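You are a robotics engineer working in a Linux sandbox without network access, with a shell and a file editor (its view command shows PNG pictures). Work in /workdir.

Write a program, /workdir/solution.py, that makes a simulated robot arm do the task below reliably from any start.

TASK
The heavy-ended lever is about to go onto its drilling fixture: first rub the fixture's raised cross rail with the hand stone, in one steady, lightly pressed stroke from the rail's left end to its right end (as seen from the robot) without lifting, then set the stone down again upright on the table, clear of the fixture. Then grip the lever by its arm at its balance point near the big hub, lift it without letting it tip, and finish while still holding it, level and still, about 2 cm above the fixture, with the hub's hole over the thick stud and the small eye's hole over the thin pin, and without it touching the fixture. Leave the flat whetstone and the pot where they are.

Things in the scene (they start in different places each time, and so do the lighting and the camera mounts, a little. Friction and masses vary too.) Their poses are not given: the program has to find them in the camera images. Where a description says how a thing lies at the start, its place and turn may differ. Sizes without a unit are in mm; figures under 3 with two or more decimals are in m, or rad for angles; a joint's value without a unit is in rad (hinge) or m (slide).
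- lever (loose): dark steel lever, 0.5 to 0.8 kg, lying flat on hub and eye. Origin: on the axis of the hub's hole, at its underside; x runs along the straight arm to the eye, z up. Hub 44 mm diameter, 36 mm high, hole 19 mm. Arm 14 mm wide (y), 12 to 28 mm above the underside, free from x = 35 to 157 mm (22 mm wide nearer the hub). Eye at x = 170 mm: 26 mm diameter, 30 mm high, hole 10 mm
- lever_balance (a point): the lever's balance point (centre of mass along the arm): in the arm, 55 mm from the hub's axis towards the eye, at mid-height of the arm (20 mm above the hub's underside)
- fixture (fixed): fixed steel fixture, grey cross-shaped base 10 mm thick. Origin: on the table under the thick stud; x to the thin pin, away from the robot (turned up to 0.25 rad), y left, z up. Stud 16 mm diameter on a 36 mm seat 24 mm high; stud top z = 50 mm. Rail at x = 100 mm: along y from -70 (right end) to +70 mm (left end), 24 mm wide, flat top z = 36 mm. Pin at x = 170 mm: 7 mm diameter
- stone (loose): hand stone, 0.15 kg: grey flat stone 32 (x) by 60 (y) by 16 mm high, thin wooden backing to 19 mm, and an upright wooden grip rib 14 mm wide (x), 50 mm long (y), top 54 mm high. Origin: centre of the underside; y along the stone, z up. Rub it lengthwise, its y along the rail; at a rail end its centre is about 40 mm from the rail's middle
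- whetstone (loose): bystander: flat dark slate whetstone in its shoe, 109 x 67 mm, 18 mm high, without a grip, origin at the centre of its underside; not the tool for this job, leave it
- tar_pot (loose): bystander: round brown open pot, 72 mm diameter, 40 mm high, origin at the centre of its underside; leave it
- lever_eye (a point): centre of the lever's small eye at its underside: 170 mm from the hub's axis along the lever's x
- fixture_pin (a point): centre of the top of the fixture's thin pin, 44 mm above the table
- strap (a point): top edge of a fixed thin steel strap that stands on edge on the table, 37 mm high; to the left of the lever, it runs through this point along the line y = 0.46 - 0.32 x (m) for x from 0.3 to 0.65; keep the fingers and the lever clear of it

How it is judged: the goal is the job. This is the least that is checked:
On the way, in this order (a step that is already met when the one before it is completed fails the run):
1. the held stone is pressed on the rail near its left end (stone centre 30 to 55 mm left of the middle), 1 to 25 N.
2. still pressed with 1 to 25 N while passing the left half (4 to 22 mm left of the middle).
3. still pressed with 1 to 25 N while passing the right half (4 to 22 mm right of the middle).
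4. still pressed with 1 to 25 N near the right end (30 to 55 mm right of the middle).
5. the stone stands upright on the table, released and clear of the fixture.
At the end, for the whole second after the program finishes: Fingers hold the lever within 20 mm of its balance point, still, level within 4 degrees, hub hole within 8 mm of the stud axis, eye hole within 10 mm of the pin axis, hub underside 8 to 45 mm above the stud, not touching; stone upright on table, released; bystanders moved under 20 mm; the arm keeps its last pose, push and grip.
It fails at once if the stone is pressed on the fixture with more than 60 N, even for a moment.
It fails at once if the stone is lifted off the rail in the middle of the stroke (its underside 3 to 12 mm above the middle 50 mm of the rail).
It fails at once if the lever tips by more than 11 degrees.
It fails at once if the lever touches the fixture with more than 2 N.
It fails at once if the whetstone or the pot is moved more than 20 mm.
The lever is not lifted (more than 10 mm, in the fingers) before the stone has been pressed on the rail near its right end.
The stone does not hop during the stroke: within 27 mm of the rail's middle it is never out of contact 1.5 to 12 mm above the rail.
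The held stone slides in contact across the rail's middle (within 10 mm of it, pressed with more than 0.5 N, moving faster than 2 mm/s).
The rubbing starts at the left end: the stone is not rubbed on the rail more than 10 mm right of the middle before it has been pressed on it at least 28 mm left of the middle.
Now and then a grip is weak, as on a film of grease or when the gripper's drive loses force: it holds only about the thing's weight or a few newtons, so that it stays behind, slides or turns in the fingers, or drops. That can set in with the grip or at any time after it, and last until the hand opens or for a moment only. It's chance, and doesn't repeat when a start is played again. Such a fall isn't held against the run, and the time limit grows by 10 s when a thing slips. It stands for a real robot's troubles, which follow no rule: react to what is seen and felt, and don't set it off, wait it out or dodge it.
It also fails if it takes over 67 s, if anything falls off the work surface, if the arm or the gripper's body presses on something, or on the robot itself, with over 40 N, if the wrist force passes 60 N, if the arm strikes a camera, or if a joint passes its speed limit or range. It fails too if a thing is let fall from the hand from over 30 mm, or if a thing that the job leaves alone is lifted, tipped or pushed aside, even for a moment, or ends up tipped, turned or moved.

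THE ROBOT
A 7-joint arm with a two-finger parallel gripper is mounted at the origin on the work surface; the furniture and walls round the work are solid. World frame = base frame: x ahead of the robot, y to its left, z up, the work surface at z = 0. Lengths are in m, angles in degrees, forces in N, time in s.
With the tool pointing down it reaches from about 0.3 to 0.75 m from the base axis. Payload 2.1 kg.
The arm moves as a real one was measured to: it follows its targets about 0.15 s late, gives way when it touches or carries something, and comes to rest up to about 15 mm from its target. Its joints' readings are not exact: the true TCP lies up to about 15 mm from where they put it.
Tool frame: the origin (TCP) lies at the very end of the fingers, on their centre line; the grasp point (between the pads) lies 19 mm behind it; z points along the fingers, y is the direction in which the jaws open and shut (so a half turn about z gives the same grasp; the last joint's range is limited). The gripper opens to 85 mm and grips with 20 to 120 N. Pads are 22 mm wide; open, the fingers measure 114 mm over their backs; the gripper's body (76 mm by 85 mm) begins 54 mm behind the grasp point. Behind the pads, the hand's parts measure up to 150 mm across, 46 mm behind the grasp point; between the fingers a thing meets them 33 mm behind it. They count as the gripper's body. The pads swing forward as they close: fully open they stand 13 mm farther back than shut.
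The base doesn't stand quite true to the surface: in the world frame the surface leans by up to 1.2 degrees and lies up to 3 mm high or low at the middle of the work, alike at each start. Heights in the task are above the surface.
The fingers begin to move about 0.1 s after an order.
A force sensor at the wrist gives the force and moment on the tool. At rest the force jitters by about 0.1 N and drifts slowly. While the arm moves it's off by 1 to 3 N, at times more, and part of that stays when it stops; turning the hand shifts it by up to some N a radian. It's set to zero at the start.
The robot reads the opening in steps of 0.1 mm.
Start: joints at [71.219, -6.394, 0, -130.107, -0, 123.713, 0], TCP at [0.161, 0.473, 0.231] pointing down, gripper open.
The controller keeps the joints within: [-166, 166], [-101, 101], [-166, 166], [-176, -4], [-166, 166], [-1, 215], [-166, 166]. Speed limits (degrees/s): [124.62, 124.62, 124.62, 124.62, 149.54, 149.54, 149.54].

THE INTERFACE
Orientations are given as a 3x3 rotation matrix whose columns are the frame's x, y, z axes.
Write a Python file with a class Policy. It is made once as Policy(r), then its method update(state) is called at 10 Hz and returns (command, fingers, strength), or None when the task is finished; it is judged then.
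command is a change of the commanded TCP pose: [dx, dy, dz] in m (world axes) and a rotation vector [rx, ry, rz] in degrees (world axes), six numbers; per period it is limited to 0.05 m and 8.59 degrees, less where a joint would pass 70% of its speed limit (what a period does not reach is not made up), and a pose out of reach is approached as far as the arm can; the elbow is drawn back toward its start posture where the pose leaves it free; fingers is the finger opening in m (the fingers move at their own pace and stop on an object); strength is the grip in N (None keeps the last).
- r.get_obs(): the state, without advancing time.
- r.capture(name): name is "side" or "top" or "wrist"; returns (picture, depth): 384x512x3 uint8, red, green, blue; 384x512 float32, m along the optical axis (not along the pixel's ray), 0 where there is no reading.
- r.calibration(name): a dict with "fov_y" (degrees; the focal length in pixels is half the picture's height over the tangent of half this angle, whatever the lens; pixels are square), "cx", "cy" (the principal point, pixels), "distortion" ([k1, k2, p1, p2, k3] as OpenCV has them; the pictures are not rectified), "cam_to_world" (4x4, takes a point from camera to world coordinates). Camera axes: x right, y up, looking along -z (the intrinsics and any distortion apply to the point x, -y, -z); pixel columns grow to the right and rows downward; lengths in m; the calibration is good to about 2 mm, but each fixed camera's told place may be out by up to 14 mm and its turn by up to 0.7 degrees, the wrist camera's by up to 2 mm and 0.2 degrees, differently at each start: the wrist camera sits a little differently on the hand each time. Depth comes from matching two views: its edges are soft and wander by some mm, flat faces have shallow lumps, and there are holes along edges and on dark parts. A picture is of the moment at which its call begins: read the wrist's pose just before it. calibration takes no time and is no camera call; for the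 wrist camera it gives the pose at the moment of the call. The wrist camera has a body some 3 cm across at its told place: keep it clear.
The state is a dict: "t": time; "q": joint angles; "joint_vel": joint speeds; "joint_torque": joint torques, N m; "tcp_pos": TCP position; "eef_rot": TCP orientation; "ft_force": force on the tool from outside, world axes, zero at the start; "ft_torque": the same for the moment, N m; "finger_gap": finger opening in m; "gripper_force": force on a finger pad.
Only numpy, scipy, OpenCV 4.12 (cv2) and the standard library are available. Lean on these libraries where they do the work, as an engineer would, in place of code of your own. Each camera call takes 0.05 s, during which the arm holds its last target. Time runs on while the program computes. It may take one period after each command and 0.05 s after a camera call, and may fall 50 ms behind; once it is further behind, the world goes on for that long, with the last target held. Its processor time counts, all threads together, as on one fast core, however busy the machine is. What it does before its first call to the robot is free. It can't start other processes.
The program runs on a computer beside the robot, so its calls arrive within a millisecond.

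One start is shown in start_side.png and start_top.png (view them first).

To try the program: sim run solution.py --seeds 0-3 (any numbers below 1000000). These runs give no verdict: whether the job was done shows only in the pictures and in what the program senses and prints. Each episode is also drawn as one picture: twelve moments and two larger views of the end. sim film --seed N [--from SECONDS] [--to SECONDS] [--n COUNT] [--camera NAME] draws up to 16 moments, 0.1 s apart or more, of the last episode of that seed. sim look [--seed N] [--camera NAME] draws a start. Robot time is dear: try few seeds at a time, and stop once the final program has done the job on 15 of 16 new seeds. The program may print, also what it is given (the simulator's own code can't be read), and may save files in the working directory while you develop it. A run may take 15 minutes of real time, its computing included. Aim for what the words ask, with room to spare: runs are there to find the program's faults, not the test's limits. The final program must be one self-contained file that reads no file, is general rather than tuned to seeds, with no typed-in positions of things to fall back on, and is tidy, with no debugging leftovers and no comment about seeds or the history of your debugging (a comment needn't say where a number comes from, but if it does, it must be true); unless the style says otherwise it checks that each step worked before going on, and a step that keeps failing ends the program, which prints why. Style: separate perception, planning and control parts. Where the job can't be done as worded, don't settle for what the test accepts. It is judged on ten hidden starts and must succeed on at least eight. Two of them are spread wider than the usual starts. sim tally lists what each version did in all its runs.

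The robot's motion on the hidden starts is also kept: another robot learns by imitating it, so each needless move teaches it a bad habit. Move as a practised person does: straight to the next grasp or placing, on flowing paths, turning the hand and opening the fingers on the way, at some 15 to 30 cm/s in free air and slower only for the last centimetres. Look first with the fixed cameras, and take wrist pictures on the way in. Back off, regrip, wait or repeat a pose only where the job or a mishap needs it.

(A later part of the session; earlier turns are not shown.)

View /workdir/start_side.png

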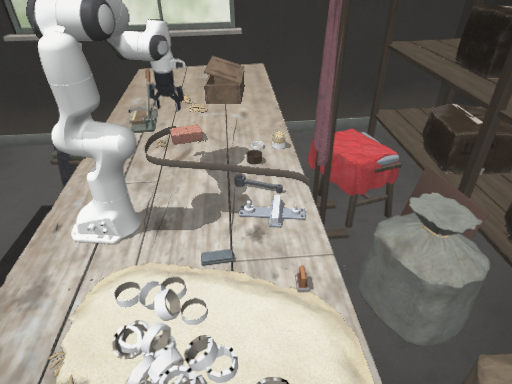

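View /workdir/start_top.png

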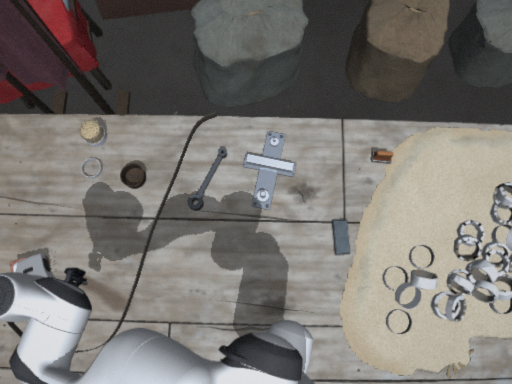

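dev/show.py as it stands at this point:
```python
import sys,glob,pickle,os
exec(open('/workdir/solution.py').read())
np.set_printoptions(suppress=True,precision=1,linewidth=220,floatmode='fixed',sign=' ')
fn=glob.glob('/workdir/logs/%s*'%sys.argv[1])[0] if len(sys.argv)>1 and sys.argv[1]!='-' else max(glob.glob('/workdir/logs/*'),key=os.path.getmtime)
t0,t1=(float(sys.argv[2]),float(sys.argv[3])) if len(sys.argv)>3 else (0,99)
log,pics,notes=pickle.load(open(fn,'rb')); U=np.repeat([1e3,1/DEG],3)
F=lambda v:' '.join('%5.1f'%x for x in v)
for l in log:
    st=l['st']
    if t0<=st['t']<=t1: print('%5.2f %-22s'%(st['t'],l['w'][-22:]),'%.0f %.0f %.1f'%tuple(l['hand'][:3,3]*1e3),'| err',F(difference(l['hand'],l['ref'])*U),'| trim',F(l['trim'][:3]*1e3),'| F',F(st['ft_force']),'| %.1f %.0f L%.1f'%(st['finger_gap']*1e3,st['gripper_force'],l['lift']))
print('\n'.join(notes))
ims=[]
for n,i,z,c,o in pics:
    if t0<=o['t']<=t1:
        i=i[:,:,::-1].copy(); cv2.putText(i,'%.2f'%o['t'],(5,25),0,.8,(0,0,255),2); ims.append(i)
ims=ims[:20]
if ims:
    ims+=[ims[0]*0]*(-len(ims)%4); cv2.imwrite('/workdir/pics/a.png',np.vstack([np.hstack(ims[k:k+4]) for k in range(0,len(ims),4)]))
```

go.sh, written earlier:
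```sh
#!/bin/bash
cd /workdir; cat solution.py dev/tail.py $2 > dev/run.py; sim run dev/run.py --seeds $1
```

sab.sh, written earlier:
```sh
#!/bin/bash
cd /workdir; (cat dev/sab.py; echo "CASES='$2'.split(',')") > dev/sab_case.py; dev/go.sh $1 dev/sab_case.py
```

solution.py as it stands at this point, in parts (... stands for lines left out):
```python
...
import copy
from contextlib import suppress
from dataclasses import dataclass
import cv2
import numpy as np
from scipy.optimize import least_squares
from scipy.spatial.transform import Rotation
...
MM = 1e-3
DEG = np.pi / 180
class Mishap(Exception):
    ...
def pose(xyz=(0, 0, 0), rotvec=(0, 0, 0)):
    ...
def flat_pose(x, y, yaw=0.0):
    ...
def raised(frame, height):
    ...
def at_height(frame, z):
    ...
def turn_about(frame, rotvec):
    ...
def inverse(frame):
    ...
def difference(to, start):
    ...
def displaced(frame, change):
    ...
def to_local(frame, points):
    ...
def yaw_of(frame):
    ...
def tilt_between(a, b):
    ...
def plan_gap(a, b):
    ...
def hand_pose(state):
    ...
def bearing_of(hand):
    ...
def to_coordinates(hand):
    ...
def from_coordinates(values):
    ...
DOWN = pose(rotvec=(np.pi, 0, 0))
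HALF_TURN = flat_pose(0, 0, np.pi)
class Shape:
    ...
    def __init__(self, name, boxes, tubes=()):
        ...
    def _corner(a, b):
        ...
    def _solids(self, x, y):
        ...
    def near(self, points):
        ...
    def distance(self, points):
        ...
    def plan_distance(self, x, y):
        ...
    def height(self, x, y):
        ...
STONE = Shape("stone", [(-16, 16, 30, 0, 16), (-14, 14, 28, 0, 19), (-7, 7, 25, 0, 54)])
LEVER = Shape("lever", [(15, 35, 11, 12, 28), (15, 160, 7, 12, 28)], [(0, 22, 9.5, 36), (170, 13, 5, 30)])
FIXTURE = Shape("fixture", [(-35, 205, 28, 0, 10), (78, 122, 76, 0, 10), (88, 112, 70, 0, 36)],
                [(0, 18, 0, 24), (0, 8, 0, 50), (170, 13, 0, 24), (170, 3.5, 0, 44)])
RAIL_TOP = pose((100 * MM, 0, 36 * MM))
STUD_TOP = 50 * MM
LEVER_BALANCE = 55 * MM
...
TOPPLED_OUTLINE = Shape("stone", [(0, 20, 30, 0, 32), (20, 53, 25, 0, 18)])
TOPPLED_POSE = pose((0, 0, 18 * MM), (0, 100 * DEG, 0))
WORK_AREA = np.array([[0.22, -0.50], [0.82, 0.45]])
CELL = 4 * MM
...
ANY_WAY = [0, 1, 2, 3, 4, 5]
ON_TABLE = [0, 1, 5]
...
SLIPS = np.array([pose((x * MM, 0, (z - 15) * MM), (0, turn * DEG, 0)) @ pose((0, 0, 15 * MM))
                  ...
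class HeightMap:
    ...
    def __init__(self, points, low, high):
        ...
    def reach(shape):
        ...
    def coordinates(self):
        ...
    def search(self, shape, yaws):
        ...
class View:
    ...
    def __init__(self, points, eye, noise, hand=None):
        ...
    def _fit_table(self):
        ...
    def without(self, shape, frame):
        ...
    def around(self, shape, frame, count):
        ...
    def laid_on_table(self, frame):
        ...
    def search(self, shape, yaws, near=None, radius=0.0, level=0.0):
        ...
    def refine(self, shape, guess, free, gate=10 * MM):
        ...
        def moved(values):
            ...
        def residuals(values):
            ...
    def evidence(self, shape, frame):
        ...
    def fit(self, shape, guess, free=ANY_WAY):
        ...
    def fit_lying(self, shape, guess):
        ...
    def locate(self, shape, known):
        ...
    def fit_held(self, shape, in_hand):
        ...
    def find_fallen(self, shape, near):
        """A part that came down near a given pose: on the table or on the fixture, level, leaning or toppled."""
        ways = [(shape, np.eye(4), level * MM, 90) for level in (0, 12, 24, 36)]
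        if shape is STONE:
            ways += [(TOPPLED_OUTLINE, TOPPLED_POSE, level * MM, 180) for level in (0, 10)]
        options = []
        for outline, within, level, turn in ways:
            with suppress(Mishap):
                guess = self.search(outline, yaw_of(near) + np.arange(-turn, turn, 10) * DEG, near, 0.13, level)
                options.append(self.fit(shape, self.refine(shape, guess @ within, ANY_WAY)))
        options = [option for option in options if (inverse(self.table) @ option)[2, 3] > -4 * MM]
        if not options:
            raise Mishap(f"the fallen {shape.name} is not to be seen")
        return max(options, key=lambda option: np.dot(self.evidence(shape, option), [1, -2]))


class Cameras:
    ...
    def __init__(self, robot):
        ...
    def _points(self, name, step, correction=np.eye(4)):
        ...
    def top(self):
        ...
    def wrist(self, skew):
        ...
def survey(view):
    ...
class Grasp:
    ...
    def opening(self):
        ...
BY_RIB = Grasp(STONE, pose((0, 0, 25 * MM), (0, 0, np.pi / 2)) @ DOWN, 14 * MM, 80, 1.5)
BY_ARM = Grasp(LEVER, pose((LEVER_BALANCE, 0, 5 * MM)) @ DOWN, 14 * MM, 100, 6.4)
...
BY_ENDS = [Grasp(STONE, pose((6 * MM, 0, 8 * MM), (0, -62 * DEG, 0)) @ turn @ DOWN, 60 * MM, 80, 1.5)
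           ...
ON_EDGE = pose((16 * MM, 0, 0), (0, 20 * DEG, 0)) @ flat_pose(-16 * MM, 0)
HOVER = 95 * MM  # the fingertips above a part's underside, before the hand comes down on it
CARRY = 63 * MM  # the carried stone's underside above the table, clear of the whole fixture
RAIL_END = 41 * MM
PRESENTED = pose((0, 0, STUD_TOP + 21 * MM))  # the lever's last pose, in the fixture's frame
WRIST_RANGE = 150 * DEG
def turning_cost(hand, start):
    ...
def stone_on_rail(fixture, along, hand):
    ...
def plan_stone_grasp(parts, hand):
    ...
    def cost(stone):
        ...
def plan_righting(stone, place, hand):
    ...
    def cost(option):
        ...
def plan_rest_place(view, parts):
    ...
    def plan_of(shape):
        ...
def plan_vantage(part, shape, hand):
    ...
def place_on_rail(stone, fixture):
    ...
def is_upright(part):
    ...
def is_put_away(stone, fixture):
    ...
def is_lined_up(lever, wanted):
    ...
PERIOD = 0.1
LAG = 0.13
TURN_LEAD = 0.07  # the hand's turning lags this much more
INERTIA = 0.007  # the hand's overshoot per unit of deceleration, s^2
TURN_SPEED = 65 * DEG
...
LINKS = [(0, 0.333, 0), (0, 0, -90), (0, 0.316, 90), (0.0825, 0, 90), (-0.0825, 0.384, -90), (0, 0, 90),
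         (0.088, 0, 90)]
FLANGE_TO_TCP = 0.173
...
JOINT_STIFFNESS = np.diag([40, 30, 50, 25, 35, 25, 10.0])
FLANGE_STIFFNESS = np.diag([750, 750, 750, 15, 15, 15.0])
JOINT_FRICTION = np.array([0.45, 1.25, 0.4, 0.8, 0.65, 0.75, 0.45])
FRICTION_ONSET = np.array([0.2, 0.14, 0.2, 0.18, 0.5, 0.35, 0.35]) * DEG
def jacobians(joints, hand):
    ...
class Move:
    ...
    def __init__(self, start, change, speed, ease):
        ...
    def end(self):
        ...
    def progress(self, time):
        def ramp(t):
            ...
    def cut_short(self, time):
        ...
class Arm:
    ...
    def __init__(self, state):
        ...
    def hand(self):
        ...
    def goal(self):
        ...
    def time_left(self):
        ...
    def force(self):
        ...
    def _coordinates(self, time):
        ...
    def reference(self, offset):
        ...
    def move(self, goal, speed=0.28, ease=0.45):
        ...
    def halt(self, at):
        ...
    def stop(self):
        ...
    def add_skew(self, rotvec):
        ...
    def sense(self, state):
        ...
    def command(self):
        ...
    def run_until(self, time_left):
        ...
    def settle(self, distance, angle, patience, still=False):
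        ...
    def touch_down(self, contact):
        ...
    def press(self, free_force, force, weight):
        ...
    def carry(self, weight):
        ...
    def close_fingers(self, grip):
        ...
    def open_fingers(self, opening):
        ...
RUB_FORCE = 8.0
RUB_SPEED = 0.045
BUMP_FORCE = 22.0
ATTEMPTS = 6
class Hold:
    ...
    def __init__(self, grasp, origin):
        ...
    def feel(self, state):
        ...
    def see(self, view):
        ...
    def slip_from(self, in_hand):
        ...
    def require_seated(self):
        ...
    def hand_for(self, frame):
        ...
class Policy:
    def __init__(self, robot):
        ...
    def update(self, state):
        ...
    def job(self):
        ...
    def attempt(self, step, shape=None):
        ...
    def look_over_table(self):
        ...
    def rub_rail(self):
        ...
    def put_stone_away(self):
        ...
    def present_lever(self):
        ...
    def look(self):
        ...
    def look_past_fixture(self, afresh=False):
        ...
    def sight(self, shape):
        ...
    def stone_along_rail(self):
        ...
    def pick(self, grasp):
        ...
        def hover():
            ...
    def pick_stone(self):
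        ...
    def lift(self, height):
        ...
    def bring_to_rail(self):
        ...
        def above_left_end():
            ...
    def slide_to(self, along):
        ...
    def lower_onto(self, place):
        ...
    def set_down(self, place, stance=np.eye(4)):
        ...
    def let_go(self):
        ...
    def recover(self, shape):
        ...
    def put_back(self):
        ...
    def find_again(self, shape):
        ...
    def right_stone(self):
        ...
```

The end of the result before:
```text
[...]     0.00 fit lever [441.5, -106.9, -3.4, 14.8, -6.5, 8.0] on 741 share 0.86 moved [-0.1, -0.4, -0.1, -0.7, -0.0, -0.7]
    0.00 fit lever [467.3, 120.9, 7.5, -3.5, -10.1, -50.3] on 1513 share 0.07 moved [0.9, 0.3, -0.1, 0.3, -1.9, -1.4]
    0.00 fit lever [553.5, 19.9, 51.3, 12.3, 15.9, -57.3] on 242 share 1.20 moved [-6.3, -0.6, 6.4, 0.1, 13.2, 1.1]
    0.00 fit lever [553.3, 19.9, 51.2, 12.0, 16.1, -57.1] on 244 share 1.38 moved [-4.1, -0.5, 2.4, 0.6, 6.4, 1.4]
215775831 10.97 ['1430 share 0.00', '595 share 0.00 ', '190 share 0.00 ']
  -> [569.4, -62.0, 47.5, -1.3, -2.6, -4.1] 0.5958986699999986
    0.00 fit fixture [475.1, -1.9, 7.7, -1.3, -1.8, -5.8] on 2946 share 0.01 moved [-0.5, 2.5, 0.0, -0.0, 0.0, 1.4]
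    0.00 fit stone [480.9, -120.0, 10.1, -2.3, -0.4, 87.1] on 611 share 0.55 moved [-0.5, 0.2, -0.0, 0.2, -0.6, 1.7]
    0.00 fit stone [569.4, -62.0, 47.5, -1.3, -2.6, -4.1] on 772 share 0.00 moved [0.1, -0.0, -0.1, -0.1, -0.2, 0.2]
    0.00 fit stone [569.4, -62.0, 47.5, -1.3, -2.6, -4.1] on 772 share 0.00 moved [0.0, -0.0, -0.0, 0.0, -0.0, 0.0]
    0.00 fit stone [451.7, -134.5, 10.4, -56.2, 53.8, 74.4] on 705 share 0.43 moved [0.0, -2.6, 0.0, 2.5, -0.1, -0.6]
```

```bash
cd /workdir; python3 - <<'E'
s=open('solution.py').read()
a='''        return max(options, key=lambda option: np.dot(self.evidence(shape, option), [1, -2]))
'''
assert a in s
s=s.replace(a,'''
        def doubt(option):
            on, against = self.evidence(shape, option)
            return (against + 20) / on
        return min(options, key=doubt)
''')
open('solution.py','w').write(s)
E
dev/go.sh 10; dev/sab.sh 6 stone_table; dev/sab.sh 8 stone_edge; dev/sab.sh 9 stone_off,lever_top
```

```text
seed 10: ran (23.42 s, 0.52 s of it while the program computed)
  peaks (forces smoothed over 0.04 s; joint_speed as a share of its limit): {'wrist_N': 9.93, 'joint_speed': 0.6}
  printed:
    Done: the rail is rubbed and the lever is held over the fixture.
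    log 216394971_1784 skew [-1.8 -0.8  2.4] held in fixture frame [2.2, 1.8, 69.6, 0.4, -0.3, 0.3]
seed 10 drawn, picture: /workdir/pics/film_25_10.png
1 run
seed 6: ran (27.27 s, 0.77 s of it while the program computed)
  peaks (forces smoothed over 0.04 s; joint_speed as a share of its limit): {'wrist_N': 8.14, 'joint_speed': 0.46}
  printed:
      [test] loosened stone_table at 6.4 [ 201. -171.   57.]
    6.8 s, rub rail: the stone has left the fingers.
    Done: the rail is rubbed and the lever is held over the fixture.
    log 216453785_1811 skew [-1.  -0.4  1.1] held in fixture frame [1.6, -2.2, 70.9, -0.0, -0.0, 0.5]
seed 6 drawn, picture: /workdir/pics/film_26_6.png
1 run
seed 8: ran (25.68 s, 0.48 s of it while the program computed)
  peaks (forces smoothed over 0.04 s; joint_speed as a share of its limit): {'wrist_N': 9.98, 'joint_speed': 0.56}
  printed:
      [test] loosened stone_edge at 6.6 [ 89. -88.  61.]
    8.3 s, rub rail: the stone has slid in the fingers.
    Done: the rail is rubbed and the lever is held over the fixture.
    log 216518197_1838 skew [-1.2 -0.5  2.5] held in fixture frame [-0.3, -0.4, 70.1, 0.2, -0.1, -0.2]
seed 8 drawn, picture: /workdir/pics/film_27_8.png
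1 run
seed 9: ran (31.23 s, 0.63 s of it while the program computed)
  peaks (forces smoothed over 0.04 s; joint_speed as a share of its limit): {'wrist_N': 7.76, 'joint_speed': 0.59}
  printed:
      [test] loosened stone_off at 11.9 [ 98. -79.  66.]
    12.4 s, put stone away: the stone has left the fingers.
      [test] loosened lever_top at 22.5 [ 91. 259.  59.]
    22.9 s, present lever: the lever has left the fingers.
    Done: the rail is rubbed and the lever is held over the fixture.
    log 216605389_1863 skew [-1.1 -0.7  2.5] held in fixture frame [0.6, -1.7, 71.2, -0.1, 0.1, 0.1]
seed 9 drawn, picture: /workdir/pics/film_28_9.png
1 run
```

```bash
cd /workdir; cat > dev/topple.py <<'E'

_B2=Policy
class Policy(_B2):
    tipped=False
    def rub_rail(s):
        if not s.tipped:
            s.tipped=True
            yield from s.pick_stone(); yield from s.lift(CARRY)
            place=s.parts[FIXTURE]@s.rest_place
            side=SIDE
            place=place@flat_pose(0,0,yaw_of(s.parts[STONE])-yaw_of(place))
            yield from s.set_down(place,pose((side*16*MM,0,0),(0,side*50*DEG,0))@flat_pose(-side*16*MM,0)) if False else s._tip(place,side)
            raise Mishap('[test] stone laid on its side')
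        yield from super().rub_rail()
    def _tip(s,place,side):
        arm=s.arm
        T=place@pose((side*16*MM,0,22*MM),(0,side*42*DEG,0))@flat_pose(-side*16*MM,0)
        arm.move(s.hold.hand_for(raised(T,.04))); yield from arm.run_until(0.2)
        arm.move(s.hold.hand_for(raised(T,-.016)),.1); yield from arm.run_until(-0.2)
        s.parts[STONE]=place; s.hold=None; arm.opening=.085; arm.carry(0)
        for _ in range(6): yield
        arm.move(raised(arm.goal,.08)); yield from arm.run_until(0)
E
t(){ (echo "SIDE=$2"; cat dev/topple.py) > dev/case.py; dev/go.sh $1 dev/case.py; }; t 9,12 1; t 11 -1
```

```text
seed 9: ran (31.78 s, 0.68 s of it while the program computed)
  peaks (forces smoothed over 0.04 s; joint_speed as a share of its limit): {'wrist_N': 8.52, 'joint_speed': 0.86}
  printed:
    9.9 s, rub rail: [test] stone laid on its side.
    Done: the rail is rubbed and the lever is held over the fixture.
    log 216705851_1901 skew [-1.1 -0.6  2.5] held in fixture frame [0.8, -0.0, 70.7, 0.3, -0.0, 0.1]
seed 12: ran (32.4 s, 0.85 s of it while the program computed)
  peaks (forces smoothed over 0.04 s; joint_speed as a share of its limit): {'wrist_N': 8.19, 'joint_speed': 0.61}
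  printed:
    10.3 s, rub rail: [test] stone laid on its side.
    Done: the rail is rubbed and the lever is held over the fixture.
    log 216689838_1902 skew [-1.2 -0.7  1. ] held in fixture frame [0.2, 0.6, 71.0, 0.1, -0.2, -0.0]
seed 9 drawn, picture: /workdir/pics/film_30_9.png
seed 12 drawn, picture: /workdir/pics/film_30_12.png
2 run
seed 11: ran (31.63 s, 0.73 s of it while the program computed)
  peaks (forces smoothed over 0.04 s; joint_speed as a share of its limit): {'wrist_N': 9.01, 'joint_speed': 0.6}
  printed:
    10.0 s, rub rail: [test] stone laid on its side.
    Done: the rail is rubbed and the lever is held over the fixture.
    log 216780165_1941 skew [-1.3 -0.9  1.8] held in fixture frame [2.2, 0.0, 69.6, 0.1, -0.2, 0.2]
seed 11 drawn, picture: /workdir/pics/film_31_11.png
1 run
```

```bash
cd /workdir; for t in 216705851 216689838 216780165; do python3 dev/show.py $t 9 18 | grep -c right_stone\\\|set_down;  python3 dev/show.py $t 9 18 | grep "^1[0-3].*fit stone" | cut -c1-110; done; python3 dev/show.py 216705851 7 17 >/dev/null
```

View /workdir/pics/a.png

```text
0
11.78 fit stone [558.2, -195.8, 12.4, -1.7, -1.9, 4.6] on 577 share 0.01 moved [0.0, 0.0, 0.0, 0.0, -0.0, 0.0]
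11.78 fit stone [558.2, -195.8, 12.4, -1.7, -1.9, 4.6] on 577 share 0.01 moved [0.0, 0.0, -0.0, 0.0, -0.0, 0.0
11.78 fit stone [561.2, -192.8, 30.0, -1.0, -10.6, 3.9] on 315 share 1.47 moved [2.1, -0.6, -0.8, 0.3, -5.2, 0
11.78 fit stone [546.3, -195.5, 55.8, -5.2, 125.3, 1.0] on 407 share 1.44 moved [-8.4, 0.4, -3.0, 5.3, 15.3, 2
12.73 fit stone [556.7, -193.9, 11.6, -2.0, -2.1, 4.7] on 746 share 0.00 moved [-1.4, 2.0, -0.7, -0.4, -0.2, 0
13.18 fit stone [556.2, -193.2, 11.3, -1.9, -1.8, 3.9] on 855 share 0.00 moved [-0.5, 0.7, -0.3, 0.1, 0.4, -0.
0
10.28 fit stone [524.3, -162.5, 5.0, -0.9, -2.9, -85.1] on 1045 share 0.00 moved [0.0, -0.0, -0.0, 0.0, -0.0, 
10.28 fit stone [524.3, -162.5, 5.0, -0.9, -2.9, -85.1] on 1045 share 0.00 moved [0.0, -0.0, -0.0, -0.0, -0.0,
12.10 fit stone [530.7, -164.1, 10.5, -1.5, -3.7, -83.5] on 499 share 0.00 moved [0.0, 0.1, 0.0, 0.0, -0.1, 0.
12.10 fit stone [530.9, -161.5, 28.2, -3.0, -7.6, -79.8] on 247 share 1.38 moved [-0.1, 0.2, 0.0, 0.2, -0.2, 0
12.10 fit stone [531.7, -161.9, 28.2, -3.4, -7.4, -77.8] on 255 share 1.28 moved [0.6, -0.1, -0.3, -0.0, -1.4,
12.10 fit stone [419.7, -272.4, 30.1, -155.2, 11.4, 83.9] on 210 share 0.26 moved [0.0, 0.1, -0.0, -0.2, 0.2, 
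12.10 fit stone [526.9, -174.3, 53.0, -101.5, 87.8, 46.9] on 302 share 1.55 moved [-8.7, 4.8, -6.9, 1.4, 16.8,
13.00 fit stone [529.8, -158.6, 10.8, -0.2, -2.3, -85.0] on 712 share 0.00 moved [-5.5, -0.2, 0.6, 0.0, 1.7, -
13.45 fit stone [529.8, -157.7, 10.6, -0.7, -3.0, -83.7] on 850 share 0.00 moved [-0.9, 0.1, -0.1, 0.1, -0.7, 
0
10.01 fit stone [639.3, -328.0, 14.8, -0.9, -0.6, -81.0] on 1022 share 0.00 moved [-0.0, -0.0, 0.0, -0.2, 0.0,
10.01 fit stone [639.3, -328.0, 14.8, -0.9, -0.6, -81.0] on 1022 share 0.00 moved [0.0, -0.0, -0.0, -0.2, -0.1
11.82 fit stone [635.9, -337.1, 14.9, -0.7, -2.9, -81.9] on 491 share 0.01 moved [0.0, 0.0, 0.0, -0.0, -0.0, 0
11.82 fit stone [635.9, -337.1, 14.9, -0.6, -2.9, -82.0] on 491 share 0.01 moved [-0.0, 0.0, -0.0, -0.0, 0.0, 
11.82 fit stone [639.5, -338.4, 32.9, 1.0, -0.0, -78.7] on 244 share 1.58 moved [-0.1, -0.4, -0.5, -0.9, 1.8, 
11.82 fit stone [564.2, -434.3, 24.5, -73.3, 77.6, 81.8] on 808 share 0.38 moved [-2.8, -4.4, -5.2, -3.8, 9.1,
11.82 fit stone [580.0, -462.3, 41.3, -94.0, 77.4, 90.0] on 871 share 0.57 moved [-0.8, -2.4, -1.4, 2.4, 1.4, 
12.88 fit stone [636.5, -335.4, 14.3, -1.2, -2.6, -81.0] on 730 share 0.01 moved [-1.7, 0.8, -0.6, -0.5, -0.1,
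13.33 fit stone [636.6, -333.5, 14.1, -1.2, -2.6, -81.1] on 841 share 0.00 moved [-1.9, 0.4, -0.1, -0.0, -0.0,
```

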